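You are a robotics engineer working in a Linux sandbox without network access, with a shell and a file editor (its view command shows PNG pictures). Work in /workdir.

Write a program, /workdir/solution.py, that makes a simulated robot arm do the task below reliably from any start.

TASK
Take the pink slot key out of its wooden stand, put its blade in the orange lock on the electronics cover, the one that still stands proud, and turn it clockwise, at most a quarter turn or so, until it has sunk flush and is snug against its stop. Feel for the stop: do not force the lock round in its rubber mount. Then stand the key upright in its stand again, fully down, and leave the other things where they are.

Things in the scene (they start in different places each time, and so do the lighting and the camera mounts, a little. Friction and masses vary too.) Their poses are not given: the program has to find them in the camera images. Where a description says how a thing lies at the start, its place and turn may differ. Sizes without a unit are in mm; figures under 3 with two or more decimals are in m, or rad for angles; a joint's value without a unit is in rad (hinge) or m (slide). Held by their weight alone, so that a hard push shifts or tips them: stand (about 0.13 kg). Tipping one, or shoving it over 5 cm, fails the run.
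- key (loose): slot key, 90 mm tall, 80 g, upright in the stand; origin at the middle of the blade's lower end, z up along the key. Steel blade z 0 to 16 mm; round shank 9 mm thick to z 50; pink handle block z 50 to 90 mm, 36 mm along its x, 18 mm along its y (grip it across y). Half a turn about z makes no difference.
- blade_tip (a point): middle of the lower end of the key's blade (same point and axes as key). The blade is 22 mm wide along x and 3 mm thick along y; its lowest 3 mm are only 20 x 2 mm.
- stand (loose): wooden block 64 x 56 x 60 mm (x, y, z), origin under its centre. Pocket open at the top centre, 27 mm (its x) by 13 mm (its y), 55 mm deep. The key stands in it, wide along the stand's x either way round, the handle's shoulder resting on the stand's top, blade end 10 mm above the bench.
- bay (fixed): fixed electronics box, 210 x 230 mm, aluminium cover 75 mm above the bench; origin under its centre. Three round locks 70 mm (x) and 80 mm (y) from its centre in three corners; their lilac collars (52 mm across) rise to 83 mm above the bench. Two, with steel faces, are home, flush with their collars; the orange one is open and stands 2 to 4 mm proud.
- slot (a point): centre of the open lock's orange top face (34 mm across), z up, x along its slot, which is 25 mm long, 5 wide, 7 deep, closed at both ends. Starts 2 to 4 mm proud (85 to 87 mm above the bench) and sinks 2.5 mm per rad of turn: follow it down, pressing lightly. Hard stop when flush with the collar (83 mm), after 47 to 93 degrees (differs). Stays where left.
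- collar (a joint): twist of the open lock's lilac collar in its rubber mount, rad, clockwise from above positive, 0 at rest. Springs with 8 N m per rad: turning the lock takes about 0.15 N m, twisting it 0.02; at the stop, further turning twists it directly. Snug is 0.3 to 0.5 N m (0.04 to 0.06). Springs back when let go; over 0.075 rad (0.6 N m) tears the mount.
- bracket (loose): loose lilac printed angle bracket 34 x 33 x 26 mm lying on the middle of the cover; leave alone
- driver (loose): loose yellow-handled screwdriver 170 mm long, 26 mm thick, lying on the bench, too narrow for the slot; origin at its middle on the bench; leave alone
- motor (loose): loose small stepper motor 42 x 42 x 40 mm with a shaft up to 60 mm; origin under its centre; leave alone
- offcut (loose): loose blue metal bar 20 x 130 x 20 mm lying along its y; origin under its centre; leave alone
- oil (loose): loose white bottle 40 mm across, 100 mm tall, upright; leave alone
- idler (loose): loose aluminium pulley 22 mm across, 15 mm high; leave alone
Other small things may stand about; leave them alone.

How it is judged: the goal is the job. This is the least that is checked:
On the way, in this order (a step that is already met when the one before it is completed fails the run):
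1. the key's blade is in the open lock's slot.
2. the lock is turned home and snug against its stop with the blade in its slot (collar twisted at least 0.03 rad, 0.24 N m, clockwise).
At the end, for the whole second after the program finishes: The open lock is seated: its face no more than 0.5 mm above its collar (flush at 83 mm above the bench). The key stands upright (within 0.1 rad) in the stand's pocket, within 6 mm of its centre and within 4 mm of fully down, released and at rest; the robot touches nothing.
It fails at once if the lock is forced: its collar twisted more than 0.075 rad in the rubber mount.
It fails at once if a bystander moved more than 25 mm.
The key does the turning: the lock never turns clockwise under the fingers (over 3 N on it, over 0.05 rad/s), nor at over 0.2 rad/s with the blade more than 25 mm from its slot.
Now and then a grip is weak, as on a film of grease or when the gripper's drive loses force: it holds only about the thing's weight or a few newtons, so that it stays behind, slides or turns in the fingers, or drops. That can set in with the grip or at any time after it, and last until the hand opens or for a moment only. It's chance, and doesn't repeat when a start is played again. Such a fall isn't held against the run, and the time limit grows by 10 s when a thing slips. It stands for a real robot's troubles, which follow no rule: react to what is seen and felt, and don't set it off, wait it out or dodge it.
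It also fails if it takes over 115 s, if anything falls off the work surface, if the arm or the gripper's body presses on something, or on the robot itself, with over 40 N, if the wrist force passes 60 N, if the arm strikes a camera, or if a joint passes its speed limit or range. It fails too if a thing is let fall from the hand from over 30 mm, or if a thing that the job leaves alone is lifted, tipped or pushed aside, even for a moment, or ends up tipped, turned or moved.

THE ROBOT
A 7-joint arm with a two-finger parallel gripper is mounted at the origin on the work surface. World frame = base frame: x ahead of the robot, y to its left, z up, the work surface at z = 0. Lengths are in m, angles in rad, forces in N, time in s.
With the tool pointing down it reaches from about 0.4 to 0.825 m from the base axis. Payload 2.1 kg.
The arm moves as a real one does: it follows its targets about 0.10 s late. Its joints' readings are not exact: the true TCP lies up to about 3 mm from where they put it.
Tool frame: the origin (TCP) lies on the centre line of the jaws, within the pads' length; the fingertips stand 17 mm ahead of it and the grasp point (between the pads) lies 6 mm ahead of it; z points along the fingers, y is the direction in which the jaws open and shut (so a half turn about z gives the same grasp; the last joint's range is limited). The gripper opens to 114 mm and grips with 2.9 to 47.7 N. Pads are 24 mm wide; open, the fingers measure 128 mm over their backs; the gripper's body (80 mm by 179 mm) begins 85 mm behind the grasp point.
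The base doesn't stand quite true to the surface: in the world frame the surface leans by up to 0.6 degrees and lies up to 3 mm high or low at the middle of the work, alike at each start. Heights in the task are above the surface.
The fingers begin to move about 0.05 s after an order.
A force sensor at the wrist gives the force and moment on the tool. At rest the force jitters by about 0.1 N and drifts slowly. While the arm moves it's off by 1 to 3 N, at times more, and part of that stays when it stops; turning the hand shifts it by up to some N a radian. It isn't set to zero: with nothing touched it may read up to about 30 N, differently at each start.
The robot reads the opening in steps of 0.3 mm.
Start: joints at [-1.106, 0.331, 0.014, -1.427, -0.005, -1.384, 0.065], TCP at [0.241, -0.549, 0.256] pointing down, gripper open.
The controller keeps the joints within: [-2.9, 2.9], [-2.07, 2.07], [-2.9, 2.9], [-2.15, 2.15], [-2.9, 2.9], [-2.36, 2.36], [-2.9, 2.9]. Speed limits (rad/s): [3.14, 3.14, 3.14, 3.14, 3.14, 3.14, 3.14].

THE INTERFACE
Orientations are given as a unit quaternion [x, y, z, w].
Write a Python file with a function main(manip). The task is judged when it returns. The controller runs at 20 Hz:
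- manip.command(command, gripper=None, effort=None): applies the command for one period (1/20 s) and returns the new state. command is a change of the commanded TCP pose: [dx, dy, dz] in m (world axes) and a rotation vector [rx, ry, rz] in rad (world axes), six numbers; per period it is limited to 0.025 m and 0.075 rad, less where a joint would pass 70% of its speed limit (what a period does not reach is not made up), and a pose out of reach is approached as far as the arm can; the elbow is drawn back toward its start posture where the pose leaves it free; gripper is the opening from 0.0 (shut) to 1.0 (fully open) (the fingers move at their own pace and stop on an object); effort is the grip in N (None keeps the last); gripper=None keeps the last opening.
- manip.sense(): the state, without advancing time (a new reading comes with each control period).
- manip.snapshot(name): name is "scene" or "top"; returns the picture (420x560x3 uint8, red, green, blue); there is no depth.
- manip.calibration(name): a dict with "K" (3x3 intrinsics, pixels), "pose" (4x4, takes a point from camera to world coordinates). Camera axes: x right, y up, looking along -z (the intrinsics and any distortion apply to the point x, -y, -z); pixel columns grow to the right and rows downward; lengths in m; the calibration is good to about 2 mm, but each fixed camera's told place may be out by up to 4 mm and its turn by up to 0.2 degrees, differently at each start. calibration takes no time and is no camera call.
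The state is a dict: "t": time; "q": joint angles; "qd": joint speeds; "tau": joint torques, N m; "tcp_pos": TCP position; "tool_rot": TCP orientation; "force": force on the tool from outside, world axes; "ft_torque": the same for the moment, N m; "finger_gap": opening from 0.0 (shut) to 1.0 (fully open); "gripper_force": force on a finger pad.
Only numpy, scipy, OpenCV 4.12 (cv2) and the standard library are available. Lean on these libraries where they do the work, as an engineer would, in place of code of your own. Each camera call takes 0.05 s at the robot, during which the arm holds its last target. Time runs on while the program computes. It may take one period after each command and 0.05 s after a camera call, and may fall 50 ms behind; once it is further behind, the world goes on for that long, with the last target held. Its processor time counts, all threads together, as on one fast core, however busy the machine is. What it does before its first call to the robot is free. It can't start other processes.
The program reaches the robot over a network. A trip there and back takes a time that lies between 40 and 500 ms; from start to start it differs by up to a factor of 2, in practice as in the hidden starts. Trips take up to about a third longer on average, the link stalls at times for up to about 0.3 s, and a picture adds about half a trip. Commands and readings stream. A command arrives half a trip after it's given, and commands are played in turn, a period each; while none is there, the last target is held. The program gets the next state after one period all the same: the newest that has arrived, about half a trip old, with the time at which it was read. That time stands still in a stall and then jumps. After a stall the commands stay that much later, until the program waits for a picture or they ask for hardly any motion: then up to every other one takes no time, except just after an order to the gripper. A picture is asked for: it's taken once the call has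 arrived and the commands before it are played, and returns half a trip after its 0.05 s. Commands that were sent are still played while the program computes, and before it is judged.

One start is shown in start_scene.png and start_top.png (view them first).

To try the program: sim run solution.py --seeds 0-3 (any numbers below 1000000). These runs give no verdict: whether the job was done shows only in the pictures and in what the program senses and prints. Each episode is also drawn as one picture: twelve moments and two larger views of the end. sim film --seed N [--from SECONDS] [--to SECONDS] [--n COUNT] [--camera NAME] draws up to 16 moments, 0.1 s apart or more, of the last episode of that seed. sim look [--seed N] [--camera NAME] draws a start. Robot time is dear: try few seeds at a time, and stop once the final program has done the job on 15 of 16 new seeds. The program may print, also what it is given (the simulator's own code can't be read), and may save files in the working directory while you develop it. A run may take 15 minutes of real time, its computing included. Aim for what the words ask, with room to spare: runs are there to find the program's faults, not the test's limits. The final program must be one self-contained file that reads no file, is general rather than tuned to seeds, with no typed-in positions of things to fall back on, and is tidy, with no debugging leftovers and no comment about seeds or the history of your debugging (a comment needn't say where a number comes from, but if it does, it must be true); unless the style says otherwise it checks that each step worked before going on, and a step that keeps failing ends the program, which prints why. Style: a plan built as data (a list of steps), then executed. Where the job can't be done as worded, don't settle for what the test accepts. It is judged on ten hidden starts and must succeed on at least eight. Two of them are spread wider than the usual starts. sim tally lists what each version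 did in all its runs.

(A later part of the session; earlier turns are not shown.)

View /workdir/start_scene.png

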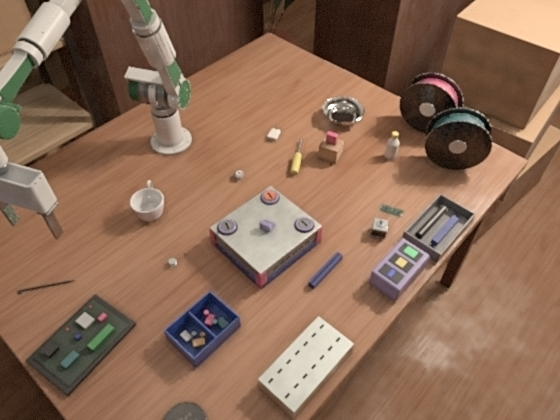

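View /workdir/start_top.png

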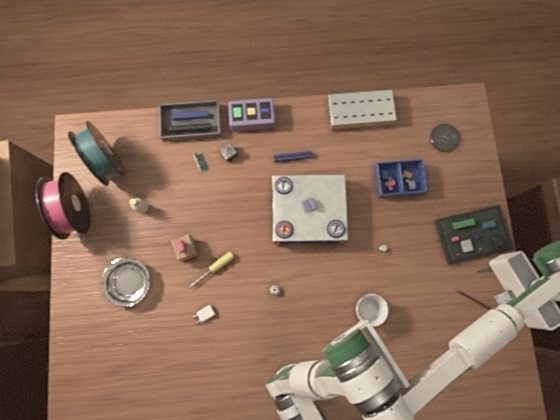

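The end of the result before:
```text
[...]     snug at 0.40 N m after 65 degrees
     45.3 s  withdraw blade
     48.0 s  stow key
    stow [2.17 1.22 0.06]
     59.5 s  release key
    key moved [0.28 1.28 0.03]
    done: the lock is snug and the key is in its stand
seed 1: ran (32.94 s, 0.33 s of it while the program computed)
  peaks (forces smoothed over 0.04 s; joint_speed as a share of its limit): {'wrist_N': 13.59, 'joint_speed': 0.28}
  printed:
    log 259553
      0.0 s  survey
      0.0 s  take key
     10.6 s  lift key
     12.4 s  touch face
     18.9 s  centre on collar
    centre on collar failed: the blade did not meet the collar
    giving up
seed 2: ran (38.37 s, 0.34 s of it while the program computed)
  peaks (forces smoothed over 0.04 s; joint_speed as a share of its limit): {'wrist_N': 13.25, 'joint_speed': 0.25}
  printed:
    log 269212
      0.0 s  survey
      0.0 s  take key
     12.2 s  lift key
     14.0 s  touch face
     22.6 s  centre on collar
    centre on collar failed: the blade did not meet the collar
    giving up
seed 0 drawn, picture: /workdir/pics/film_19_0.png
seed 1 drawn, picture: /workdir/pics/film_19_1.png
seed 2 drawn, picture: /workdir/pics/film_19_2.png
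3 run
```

```bash
cd /workdir; python3 plot.py data/r274709.pkl pics/a.png 19 48; python3 plot.py data/r259553.pkl pics/b.png 17 40; cat > d2.py <<'E'
import pickle,sys,numpy as np
from scipy.spatial.transform import Rotation as R
np.set_printoptions(suppress=True,precision=2,linewidth=200)
log=pickle.load(open(f'data/r{sys.argv[1]}.pkl','rb'))[0]; t0,t1,n=float(sys.argv[2]),float(sys.argv[3]),int(sys.argv[4])
L=[l for l in log if t0<=l['t']<=t1]
yaw=lambda q:np.arctan2(*R.from_quat(q).as_matrix()[1::-1,0])
Y=R.from_euler('z',yaw(L[len(L)//2]['cq'])).inv();o=L[0]['cp']*[1,1,0]
for l in L[::n]:
    st=l['tcp_pos']+R.from_quat(l['tool_rot']).apply([0,0,.075])+[0,0,.075]
    print('%.2f'%l['t'],l['tag'][:6],'cmd',Y.apply(l['cp']-o)*1e3,'st',Y.apply(st-o)*1e3,'yaw %.3f %.3f'%(yaw(l['cq']),yaw(l['tool_rot'])),'F',Y.apply(l['force']-l['f0']),'M',Y.apply(l['ft_torque']-l['m0']),'%.1f %.0f'%(l['finger_gap']*114,l['gripper_force']))
E
python3 d2.py 259553 21 33 3; python3 d2.py 274709 38 46 3
```

View /workdir/pics/a.png

```text
21.02 centre cmd [  0.     0.   152.96] st [  0.73   2.87 153.42] yaw -0.434 -0.435 F [ 0.01  0.28 -0.1 ] M [ 0.  0. -0.] 17.8 45
21.18 centre cmd [ -0.    -1.8  152.96] st [  0.54   2.44 153.21] yaw -0.434 -0.435 F [ 0.12  0.51 -0.66] M [ 0.02 -0.    0.  ] 17.8 45
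21.32 centre cmd [ -0.    -3.6  152.96] st [  0.17   0.4  152.39] yaw -0.434 -0.435 F [-0.39  0.27 -0.22] M [ 0.01 -0.    0.01] 17.8 45
21.48 centre cmd [ -0.    -5.4  152.96] st [ -0.14  -1.41 151.6 ] yaw -0.434 -0.434 F [-0.22  0.79 -0.28] M [-0.  0.  0.] 17.8 45
21.60 centre cmd [ -0.    -7.2  152.96] st [ -0.1   -2.62 152.11] yaw -0.434 -0.434 F [-0.34  0.18 -0.29] M [ 0.01 -0.    0.01] 17.8 45
21.76 centre cmd [ -0.    -9.   152.96] st [ -0.1   -4.15 152.83] yaw -0.434 -0.433 F [-0.2   0.75 -0.05] M [0.02 0.   0.01] 17.8 45
21.92 centre cmd [ -0.   -10.8  152.96] st [  0.17  -6.29 153.18] yaw -0.434 -0.434 F [-0.67  0.36 -0.05] M [ 0.01 -0.    0.  ] 17.8 45
22.07 centre cmd [ -0.   -12.6  152.96] st [  0.36  -8.17 153.28] yaw -0.434 -0.435 F [ 0.39  1.14 -0.49] M [0.1  0.01 0.01] 17.8 45
22.22 centre cmd [ -0.   -11.46 152.96] st [ -0.09  -8.36 153.49] yaw -0.434 -0.432 F [ 0.45  1.45 -0.04] M [ 0.18 -0.09  0.01] 17.8 45
22.38 centre cmd [ -0.    -4.46 152.96] st [ -0.33  -8.77 153.56] yaw -0.434 -0.432 F [ 0.    3.05 -0.29] M [ 0.74 -0.02  0.01] 17.8 45
22.51 centre cmd [  0.     1.24 152.96] st [ -0.32  -8.87 153.58] yaw -0.434 -0.432 F [-0.11  3.68 -0.44] M [0.89 0.   0.01] 17.8 45
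22.67 centre cmd [  1.6    1.9  152.96] st [ -0.25  -8.55 153.56] yaw -0.434 -0.438 F [-0.3   1.28  0.02] M [0.31 0.09 0.01] 17.8 45
22.82 centre cmd [  9.71   1.94 152.96] st [  2.01  -5.01 153.34] yaw -0.434 -0.442 F [ 0.04  0.63 -0.02] M [ 0.03 -0.    0.  ] 17.8 45
22.97 centre cmd [ 22.8   -1.7  152.96] st [  2.83  -1.35 153.33] yaw -0.434 -0.440 F [-0.24  0.96  0.2 ] M [0.   0.02 0.  ] 17.8 45
23.12 centre cmd [ 35.95 -11.36 152.96] st [  7.85   3.12 153.28] yaw -0.434 -0.432 F [-1.22  0.63 -1.91] M [0.04 0.04 0.  ] 17.8 45
23.27 centre cmd [ 44.21 -24.11 152.96] st [ 20.81   1.29 153.18] yaw -0.434 -0.430 F [-0.99  1.16  0.02] M [0.04 0.01 0.01] 17.8 45
23.42 centre cmd [ 47.15 -33.56 152.96] st [ 33.9  -8.1 153.1] yaw -0.434 -0.432 F [-0.63  1.34 -0.21] M [ 0.02 -0.02  0.01] 17.8 45
23.57 centre cmd [ 47.5  -35.56 152.96] st [ 44.46 -23.27 153.2 ] yaw -0.434 -0.437 F [-1.46  0.09 -0.47] M [0.01 0.02 0.01] 17.8 45
23.72 centre cmd [ 47.5  -35.56 152.96] st [ 49.59 -32.63 153.27] yaw -0.434 -0.438 F [-0.1  -0.24 -0.52] M [ 0.   -0.04  0.  ] 17.8 45
23.88 centre cmd [ 47.5  -35.56 152.96] st [ 49.14 -35.29 152.82] yaw -0.434 -0.436 F [-0.07  0.81 -0.21] M [0.01 0.   0.  ] 17.8 45
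24.02 centre cmd [ 47.5  -35.56 152.96] st [ 48.61 -35.62 153.07] yaw -0.434 -0.436 F [-0.12  1.05 -0.51] M [0.01 0.01 0.  ] 17.8 45
24.17 centre cmd [ 46.3  -35.56 152.96] st [ 48.29 -35.62 153.28] yaw -0.434 -0.436 F [-0.41 -0.06  0.17] M [ 0.  0. -0.] 17.8 45
24.27 centre cmd [ 44.5  -35.56 152.96] st [ 48.13 -35.43 153.34] yaw -0.434 -0.435 F [-0.08 -0.2   0.47] M [0. 0. 0.] 17.8 45
24.44 centre cmd [ 42.7  -35.56 152.96] st [ 47.09 -35.56 153.32] yaw -0.434 -0.435 F [-0.08 -0.14  0.02] M [0. 0. 0.] 17.8 45
24.61 centre cmd [ 40.9  -35.56 152.96] st [ 45.53 -36.31 153.36] yaw -0.434 -0.437 F [ 0.22 -0.03  0.07] M [ 0.   -0.01  0.01] 17.8 45
24.77 centre cmd [ 39.1  -35.56 152.96] st [ 43.41 -36.09 153.35] yaw -0.434 -0.436 F [ 0.46  0.23 -0.27] M [ 0.   -0.01  0.  ] 17.8 45
24.92 centre cmd [ 37.3  -35.56 152.96] st [ 41.49 -35.7  153.34] yaw -0.434 -0.436 F [-0.12 -0.08 -0.07] M [-0. -0. -0.] 17.8 45
25.04 centre cmd [ 35.5  -35.56 152.96] st [ 39.85 -35.47 153.33] yaw -0.434 -0.435 F [ 0.09 -0.25  0.23] M [ 0.    0.   -0.01] 17.8 45
25.23 centre cmd [ 33.7  -35.56 152.96] st [ 37.66 -35.31 153.33] yaw -0.434 -0.435 F [-0.11 -0.23  0.32] M [-0.   -0.    0.01] 17.8 45
25.36 centre cmd [ 31.9  -35.56 152.96] st [ 36.04 -35.28 153.33] yaw -0.434 -0.435 F [-0.12  0.09 -0.2 ] M [-0.  0.  0.] 17.8 45
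25.52 centre cmd [ 30.1  -35.56 152.96] st [ 34.15 -35.29 153.33] yaw -0.434 -0.435 F [-0.21 -0.15 -0.51] M [ 0. -0. -0.] 17.8 45
25.68 centre cmd [ 31.18 -35.56 152.96] st [ 33.54 -35.3  153.57] yaw -0.434 -0.435 F [ 1.88 -0.23 -0.72] M [ 0.01 -0.44  0.  ] 17.8 45
25.82 centre cmd [ 37.94 -35.56 152.96] st [ 33.11 -35.69 153.94] yaw -0.434 -0.439 F [ 2.16  0.65 -0.6 ] M [ 0.17 -0.75  0.01] 17.8 45
25.98 centre cmd [ 43.44 -35.56 152.96] st [ 32.61 -35.97 154.18] yaw -0.434 -0.437 F [1.93 0.39 0.34] M [ 0.1  -0.59  0.  ] 17.8 45
26.12 centre cmd [ 43.27 -37.74 152.96] st [ 33.47 -35.97 153.69] yaw -0.434 -0.430 F [-0.45 -0.05 -0.21] M [-0.01  0.02 -0.  ] 17.8 45
26.24 centre cmd [ 39.   -47.56 152.96] st [ 40.72 -34.22 152.73] yaw -0.434 -0.432 F [ 0.92 -0.22 -0.45] M [-0.    0.01 -0.  ] 17.8 45
26.43 centre cmd [ 28.81 -59.41 152.96] st [ 43.41 -35.95 152.79] yaw -0.434 -0.431 F [ 0.22  0.05 -0.24] M [ 0.04 -0.05 -0.  ] 17.8 45
26.56 centre cmd [ 14.97 -66.53 152.96] st [ 39.21 -43.9  152.5 ] yaw -0.434 -0.429 F [-0.71 -0.58 -1.19] M [ 0.02 -0.01  0.01] 17.8 45
26.71 centre cmd [  3.36 -67.75 152.96] st [ 30.07 -58.48 152.96] yaw -0.434 -0.435 F [-1.17 -0.96  0.84] M [-0. -0.  0.] 17.8 45
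26.80 centre cmd [ -2.25 -66.91 152.96] st [ 22.45 -65.58 153.3 ] yaw -0.434 -0.438 F [-0.57 -1.6   0.7 ] M [-0.04 -0.01 -0.  ] 17.8 45
27.02 centre cmd [ -2.62 -66.81 152.96] st [  2.57 -68.59 153.56] yaw -0.434 -0.435 F [-0.98  0.12  0.42] M [-0.02  0.06 -0.  ] 17.8 45
27.18 centre cmd [ -2.62 -66.81 152.96] st [  2.77 -67.27 153.48] yaw -0.434 -0.437 F [-0.22 -0.28  0.01] M [-0.03 -0.   -0.  ] 17.8 45
27.31 centre cmd [ -2.62 -66.81 152.96] st [ -3.7  -67.33 153.33] yaw -0.434 -0.435 F [-0.93 -0.83  0.57] M [-0.04  0.1   0.  ] 17.8 45
27.47 centre cmd [ -2.62 -66.81 152.96] st [ -0.67 -65.37 153.33] yaw -0.434 -0.435 F [ 0.27  0.07 -0.83] M [ 0.08 -0.08 -0.01] 17.8 45
27.62 centre cmd [ -2.62 -66.81 152.96] st [ -1.08 -66.45 153.27] yaw -0.434 -0.436 F [-0.19 -0.11  0.05] M [0.01 0.01 0.  ] 17.8 45
27.77 centre cmd [ -2.62 -66.21 152.96] st [ -1.45 -66.44 153.33] yaw -0.434 -0.435 F [-0.37  0.22  0.23] M [ 0.01 -0.   -0.  ] 17.8 45
27.91 centre cmd [ -2.62 -64.41 152.96] st [ -1.79 -66.59 153.33] yaw -0.434 -0.435 F [-0.27  0.21 -0.09] M [ 0.01  0.01 -0.  ] 17.8 45
28.07 centre cmd [ -2.62 -62.61 152.96] st [ -2.26 -66.27 153.34] yaw -0.434 -0.435 F [ 0.24  0.37 -0.04] M [ 0.01 -0.   -0.01] 17.8 45
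28.22 centre cmd [ -2.62 -60.81 152.96] st [ -2.97 -65.5  153.34] yaw -0.434 -0.436 F [-0.06  0.69 -0.1 ] M [ 0.01 -0.    0.  ] 17.8 45
28.35 centre cmd [ -2.62 -59.01 152.96] st [ -2.91 -64.32 153.39] yaw -0.434 -0.437 F [ 0.56  0.05 -0.22] M [-0.    0.01 -0.  ] 17.8 45
28.52 centre cmd [ -2.62 -57.21 152.96] st [ -2.39 -61.45 153.42] yaw -0.434 -0.436 F [0.46 0.02 0.6 ] M [ 0.01 -0.01 -0.01] 17.8 45
28.68 centre cmd [ -2.62 -56.45 152.96] st [ -2.61 -60.41 153.34] yaw -0.434 -0.436 F [ 0.39 -0.98 -0.2 ] M [-0.23 -0.12 -0.  ] 17.8 45
28.82 centre cmd [ -2.62 -62.01 152.96] st [ -3.24 -60.3  153.41] yaw -0.434 -0.441 F [ 0.21 -0.99  0.18] M [-0.32 -0.04 -0.01] 17.8 45
28.98 centre cmd [ -2.62 -68.83 152.96] st [ -2.86 -60.13 153.26] yaw -0.434 -0.437 F [-1.35 -1.73  1.35] M [-0.6   0.33 -0.  ] 17.8 45
29.12 centre cmd [ -3.12 -70.55 152.96] st [ -1.69 -60.28 153.12] yaw -0.434 -0.436 F [-0.57 -0.78  0.34] M [-0.41  0.14  0.01] 17.8 45
29.27 centre cmd [-10.29 -70.15 152.96] st [ -2.1  -61.12 153.14] yaw -0.434 -0.429 F [-0.59  0.19 -0.08] M [0.01 0.   0.  ] 17.8 45
29.43 centre cmd [-23.36 -65.6  152.96] st [ -1.75 -65.72 153.22] yaw -0.434 -0.432 F [-0.34  0.68  0.22] M [ 0.01 -0.03 -0.  ] 17.8 45
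29.54 centre cmd [-35.69 -54.49 152.96] st [ -5.91 -69.79 153.22] yaw -0.434 -0.437 F [ 0.46 -0.08 -0.77] M [-0.04 -0.03  0.01] 17.8 45
29.72 centre cmd [-41.85 -41.43 152.96] st [-20.41 -67.51 153.48] yaw -0.434 -0.440 F [0.3  0.15 0.39] M [-0.04 -0.01 -0.01] 17.8 45
29.87 centre cmd [-43.09 -33.82 152.96] st [-35.24 -57.13 153.59] yaw -0.434 -0.437 F [0.15 1.23 1.87] M [0.02 0.01 0.  ] 17.8 45
30.02 centre cmd [-43.12 -33.28 152.96] st [-41.84 -40.11 153.36] yaw -0.434 -0.432 F [ 1.2   1.32 -0.26] M [ 0.13 -0.07 -0.01] 17.8 45
30.18 centre cmd [-43.12 -33.28 152.96] st [-43.84 -33.5  153.26] yaw -0.434 -0.432 F [-1.02  0.47 -0.2 ] M [ 0.02  0.02 -0.01] 17.8 45
30.28 centre cmd [-43.12 -33.28 152.96] st [-43.33 -32.46 153.35] yaw -0.434 -0.433 F [-0.08  0.33 -0.28] M [ 0.01  0.   -0.  ] 17.8 45
30.48 centre cmd [-42.52 -33.28 152.96] st [-42.88 -32.55 153.28] yaw -0.434 -0.433 F [0.19 0.34 0.32] M [ 0. -0.  0.] 17.8 45
30.62 centre cmd [-40.72 -33.28 152.96] st [-42.38 -33.25 153.27] yaw -0.434 -0.436 F [ 0.07 -0.13  0.36] M [ 0.01 -0.    0.  ] 17.8 45
30.76 centre cmd [-38.92 -33.28 152.96] st [-41.67 -33.72 153.28] yaw -0.434 -0.437 F [-0.53 -0.21 -0.11] M [-0.   -0.    0.01] 17.8 45
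30.93 centre cmd [-37.12 -33.28 152.96] st [-39.82 -33.58 153.29] yaw -0.434 -0.436 F [ 0.25 -0.33 -0.04] M [-0.   -0.   -0.01] 17.8 45
31.07 centre cmd [-35.32 -33.28 152.96] st [-38.29 -33.37 153.29] yaw -0.434 -0.436 F [-0.14 -0.18  0.24] M [-0.01 -0.01 -0.01] 17.8 45
31.21 centre cmd [-33.52 -33.28 152.96] st [-36.85 -33.01 153.3 ] yaw -0.434 -0.435 F [-0.51  0.03  0.12] M [-0.01 -0.   -0.01] 17.8 45
31.37 centre cmd [-31.72 -33.28 152.96] st [-35.28 -32.55 153.31] yaw -0.434 -0.434 F [-0.35 -0.14  0.77] M [-0.01 -0.   -0.01] 17.8 45
38.01 insert cmd [  0.     0.   156.72] st [ -0.31   0.52 159.09] yaw -0.658 -0.658 F [-0.47  0.22  0.22] M [-0. -0.  0.] 17.8 45
38.16 insert cmd [  0.     0.   155.82] st [ -0.28   0.56 158.98] yaw -0.658 -0.658 F [-0.32  0.13  2.84] M [-0.01  0.05 -0.01] 17.8 45
38.29 turn l cmd [ -0.01   0.03 157.79] st [ -0.28   0.55 158.89] yaw -0.673 -0.658 F [-0.69  0.25  5.54] M [-0.02  0.07 -0.01] 17.8 45
38.47 turn l cmd [ -0.05   0.1  157.79] st [ -0.29   0.56 158.8 ] yaw -0.718 -0.657 F [-0.37  0.08  8.85] M [-0.08  0.06 -0.  ] 17.8 45
38.58 turn l cmd [ -0.09   0.16 157.86] st [ -0.29   0.53 158.8 ] yaw -0.763 -0.660 F [-0.41  0.22  8.56] M [0.   0.05 0.  ] 17.8 45
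38.75 turn l cmd [ -0.1    0.21 157.89] st [ -0.04   0.3  158.81] yaw -0.808 -0.697 F [-0.87  1.07  7.76] M [0.01 0.03 0.01] 17.8 45
38.91 turn l cmd [ -0.08   0.2  157.93] st [  0.17   0.11 158.81] yaw -0.853 -0.744 F [-0.14  1.16  8.51] M [0.02 0.03 0.07] 17.8 45
39.05 turn l cmd [ -0.04   0.19 157.98] st [  0.15   0.11 158.78] yaw -0.898 -0.784 F [-0.66  1.32  8.26] M [0.01 0.01 0.15] 17.8 45
39.16 turn l cmd [ -0.01   0.18 158.02] st [  0.16   0.11 158.71] yaw -0.943 -0.816 F [-0.82  1.29  7.78] M [0.03 0.03 0.15] 17.8 45
39.35 turn l cmd [  0.01   0.17 158.04] st [  0.16   0.12 158.58] yaw -0.988 -0.874 F [-1.12  1.46  7.64] M [0.03 0.04 0.15] 17.8 45
39.51 turn l cmd [  0.03   0.16 158.07] st [  0.16   0.12 158.47] yaw -1.033 -0.921 F [-0.69  1.82  6.87] M [0.05 0.04 0.16] 17.8 45
39.66 turn l cmd [  0.05   0.16 158.07] st [  0.17   0.12 158.36] yaw -1.078 -0.966 F [-0.81  2.83  7.3 ] M [0.05 0.05 0.16] 17.8 45
39.81 turn l cmd [  0.07   0.15 158.08] st [  0.17   0.13 158.26] yaw -1.123 -1.011 F [0.19 2.21 6.52] M [0.07 0.05 0.15] 17.8 45
39.96 turn l cmd [  0.08   0.15 158.08] st [  0.16   0.12 158.15] yaw -1.168 -1.056 F [-0.8   3.19  6.4 ] M [0.09 0.05 0.15] 17.8 45
40.10 turn l cmd [  0.09   0.15 158.06] st [  0.17   0.13 158.05] yaw -1.213 -1.099 F [-0.18  3.23  6.22] M [0.09 0.05 0.16] 17.8 45
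40.24 turn l cmd [  0.11   0.14 158.04] st [  0.17   0.13 157.95] yaw -1.258 -1.141 F [-0.09  3.89  6.63] M [0.11 0.05 0.16] 17.8 45
40.42 turn l cmd [  0.12   0.14 158.03] st [  0.18   0.13 157.83] yaw -1.303 -1.194 F [-0.35  4.62  6.2 ] M [0.13 0.07 0.16] 17.8 45
40.56 turn l cmd [  0.12   0.14 158.01] st [  0.17   0.14 157.73] yaw -1.348 -1.240 F [-0.16  5.48  5.37] M [0.13 0.05 0.17] 17.8 45
40.67 turn l cmd [  0.13   0.14 157.96] st [  0.17   0.14 157.66] yaw -1.393 -1.279 F [0.88 5.38 4.17] M [0.14 0.03 0.16] 17.8 45
40.85 turn l cmd [  0.14   0.14 157.86] st [  0.17   0.14 157.56] yaw -1.438 -1.335 F [0.11 5.32 3.51] M [0.16 0.03 0.17] 17.8 45
41.02 turn l cmd [  0.14   0.14 157.82] st [  0.17   0.13 157.47] yaw -1.448 -1.386 F [0.59 6.45 1.86] M [0.21 0.02 0.18] 17.8 45
41.16 turn l cmd [  0.14   0.14 157.78] st [  0.15   0.13 157.39] yaw -1.453 -1.428 F [1.16 7.1  1.01] M [ 0.27 -0.04  0.17] 17.8 45
41.31 turn l cmd [  0.14   0.14 157.62] st [  0.14   0.12 157.36] yaw -1.488 -1.448 F [0.85 7.44 0.29] M [ 0.31 -0.07  0.16] 17.8 45
41.46 turn l cmd [  0.14   0.14 157.54] st [  0.12   0.15 157.32] yaw -1.490 -1.453 F [1.28 7.3  0.83] M [ 0.21 -0.1   0.17] 17.8 45
41.59 turn l cmd [  0.14   0.14 157.42] st [  0.11   0.14 157.27] yaw -1.513 -1.480 F [1.69 6.8  0.87] M [ 0.23 -0.12  0.17] 17.8 45
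41.76 turn l cmd [  0.14   0.14 157.32] st [  0.12   0.15 157.2 ] yaw -1.532 -1.491 F [0.69 6.83 2.45] M [ 0.18 -0.09  0.17] 17.8 45
41.89 turn l cmd [  0.13   0.14 157.28] st [  0.12   0.16 157.19] yaw -1.539 -1.505 F [1.24 6.5  1.67] M [ 0.19 -0.1   0.17] 17.8 45
42.07 turn l cmd [  0.13   0.14 157.15] st [  0.09   0.17 157.21] yaw -1.566 -1.529 F [ 1.35  7.49 -0.9 ] M [ 0.18 -0.18  0.17] 17.8 45
42.20 turn l cmd [  0.12   0.15 156.99] st [  0.01   0.16 157.32] yaw -1.576 -1.538 F [ 1.36  7.53 -2.59] M [ 0.19 -0.2   0.18] 17.8 45
42.37 turn l cmd [  0.1    0.15 156.78] st [ -0.06   0.16 157.33] yaw -1.595 -1.562 F [ 2.05  7.38 -2.31] M [ 0.19 -0.21  0.18] 17.8 45
42.51 turn l cmd [  0.08   0.15 156.58] st [ -0.06   0.16 157.3 ] yaw -1.608 -1.574 F [ 2.31  7.45 -2.39] M [ 0.2  -0.22  0.18] 17.8 45
42.66 turn l cmd [  0.06   0.15 156.39] st [ -0.06   0.19 157.25] yaw -1.624 -1.591 F [ 2.25  7.84 -2.06] M [ 0.14 -0.21  0.18] 17.8 45
42.78 turn l cmd [  0.04   0.16 156.19] st [ -0.05   0.21 157.2 ] yaw -1.642 -1.604 F [ 1.98  7.54 -1.62] M [ 0.07 -0.2   0.18] 17.8 45
42.97 turn l cmd [  0.03   0.17 156.02] st [ -0.05   0.25 157.12] yaw -1.658 -1.622 F [ 1.66  6.77 -0.69] M [-0.06 -0.18  0.18] 17.8 45
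43.06 turn l cmd [  0.02   0.18 155.89] st [ -0.04   0.27 157.07] yaw -1.668 -1.633 F [1.75 6.67 0.25] M [-0.13 -0.17  0.18] 17.8 45
43.27 turn l cmd [  0.01   0.2  155.78] st [ -0.03   0.33 156.97] yaw -1.685 -1.653 F [2.18 6.25 1.34] M [-0.28 -0.13  0.18] 17.8 45
43.40 turn l cmd [  0.     0.22 155.69] st [ -0.02   0.36 156.9 ] yaw -1.704 -1.665 F [2.05 5.96 2.23] M [-0.42 -0.1   0.17] 17.8 45
43.54 turn l cmd [  0.     0.24 155.65] st [ -0.05   0.39 156.78] yaw -1.715 -1.680 F [1.93 5.38 2.58] M [-0.5  -0.1   0.17] 17.8 45
43.70 turn l cmd [ -0.01   0.26 155.59] st [ -0.05   0.42 156.7 ] yaw -1.739 -1.699 F [2.1  5.27 3.87] M [-0.6  -0.07  0.18] 17.8 45
43.86 turn l cmd [ -0.01   0.29 155.6 ] st [ -0.05   0.46 156.63] yaw -1.750 -1.713 F [2.12 4.51 4.87] M [-0.72 -0.05  0.17] 17.8 45
44.02 turn l cmd [ -0.02   0.31 155.65] st [ -0.04   0.49 156.58] yaw -1.756 -1.733 F [2.54 4.56 5.5 ] M [-0.8  -0.04  0.18] 17.8 45
44.16 turn l cmd [ -0.02   0.34 155.67] st [ -0.04   0.51 156.55] yaw -1.779 -1.744 F [2.1  4.4  6.11] M [-0.89 -0.    0.21] 17.8 45
44.31 turn l cmd [ -0.02   0.36 155.76] st [ -0.04   0.53 156.53] yaw -1.784 -1.752 F [1.95 4.26 6.83] M [-0.95  0.02  0.24] 17.8 45
44.42 turn l cmd [ -0.03   0.39 155.85] st [ -0.04   0.53 156.53] yaw -1.787 -1.763 F [1.95 3.72 6.66] M [-0.97  0.04  0.28] 17.8 45
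44.61 turn l cmd [ -0.03   0.41 155.94] st [ -0.03   0.54 156.53] yaw -1.799 -1.777 F [2.47 4.13 7.05] M [-1.02  0.05  0.33] 17.8 45
44.75 turn l cmd [ -0.03   0.43 156.05] st [ -0.04   0.55 156.54] yaw -1.801 -1.781 F [2.11 3.68 6.34] M [-1.02  0.04  0.35] 17.8 45
44.91 turn l cmd [ -0.03   0.44 156.14] st [ -0.03   0.55 156.54] yaw -1.805 -1.789 F [1.97 4.45 6.5 ] M [-1.02  0.04  0.37] 17.8 45
45.06 turn l cmd [ -0.03   0.46 156.23] st [ -0.03   0.56 156.54] yaw -1.808 -1.794 F [2.58 3.95 6.39] M [-1.03  0.04  0.38] 17.8 45
45.19 turn l cmd [ -0.03   0.47 156.32] st [ -0.03   0.56 156.55] yaw -1.810 -1.796 F [2.83 4.17 5.99] M [-1.04  0.04  0.39] 17.8 45
45.34 turn l cmd [ -0.03   0.49 156.4 ] st [ -0.04   0.56 156.55] yaw -1.813 -1.800 F [2.33 4.04 5.8 ] M [-1.06  0.04  0.4 ] 17.8 45
45.48 withdr cmd [ -0.03   0.52 156.48] st [ -0.04   0.57 156.56] yaw -1.731 -1.803 F [2.7  3.8  5.78] M [-1.07  0.03  0.41] 17.8 45
45.56 withdr cmd [ -0.04   0.56 156.55] st [ -0.03   0.57 156.56] yaw -1.650 -1.805 F [2.89 3.84 5.58] M [-1.06  0.02  0.42] 17.8 45
45.81 withdr cmd [ -0.04   0.56 156.55] st [ -0.05   0.57 156.57] yaw -1.650 -1.783 F [2.66 3.64 5.51] M [-1.09  0.    0.3 ] 17.8 45
45.95 withdr cmd [ -0.04   0.56 156.55] st [ -0.1    0.62 156.56] yaw -1.650 -1.697 F [2.75 3.92 4.06] M [-0.99 -0.08  0.07] 17.8 45
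```

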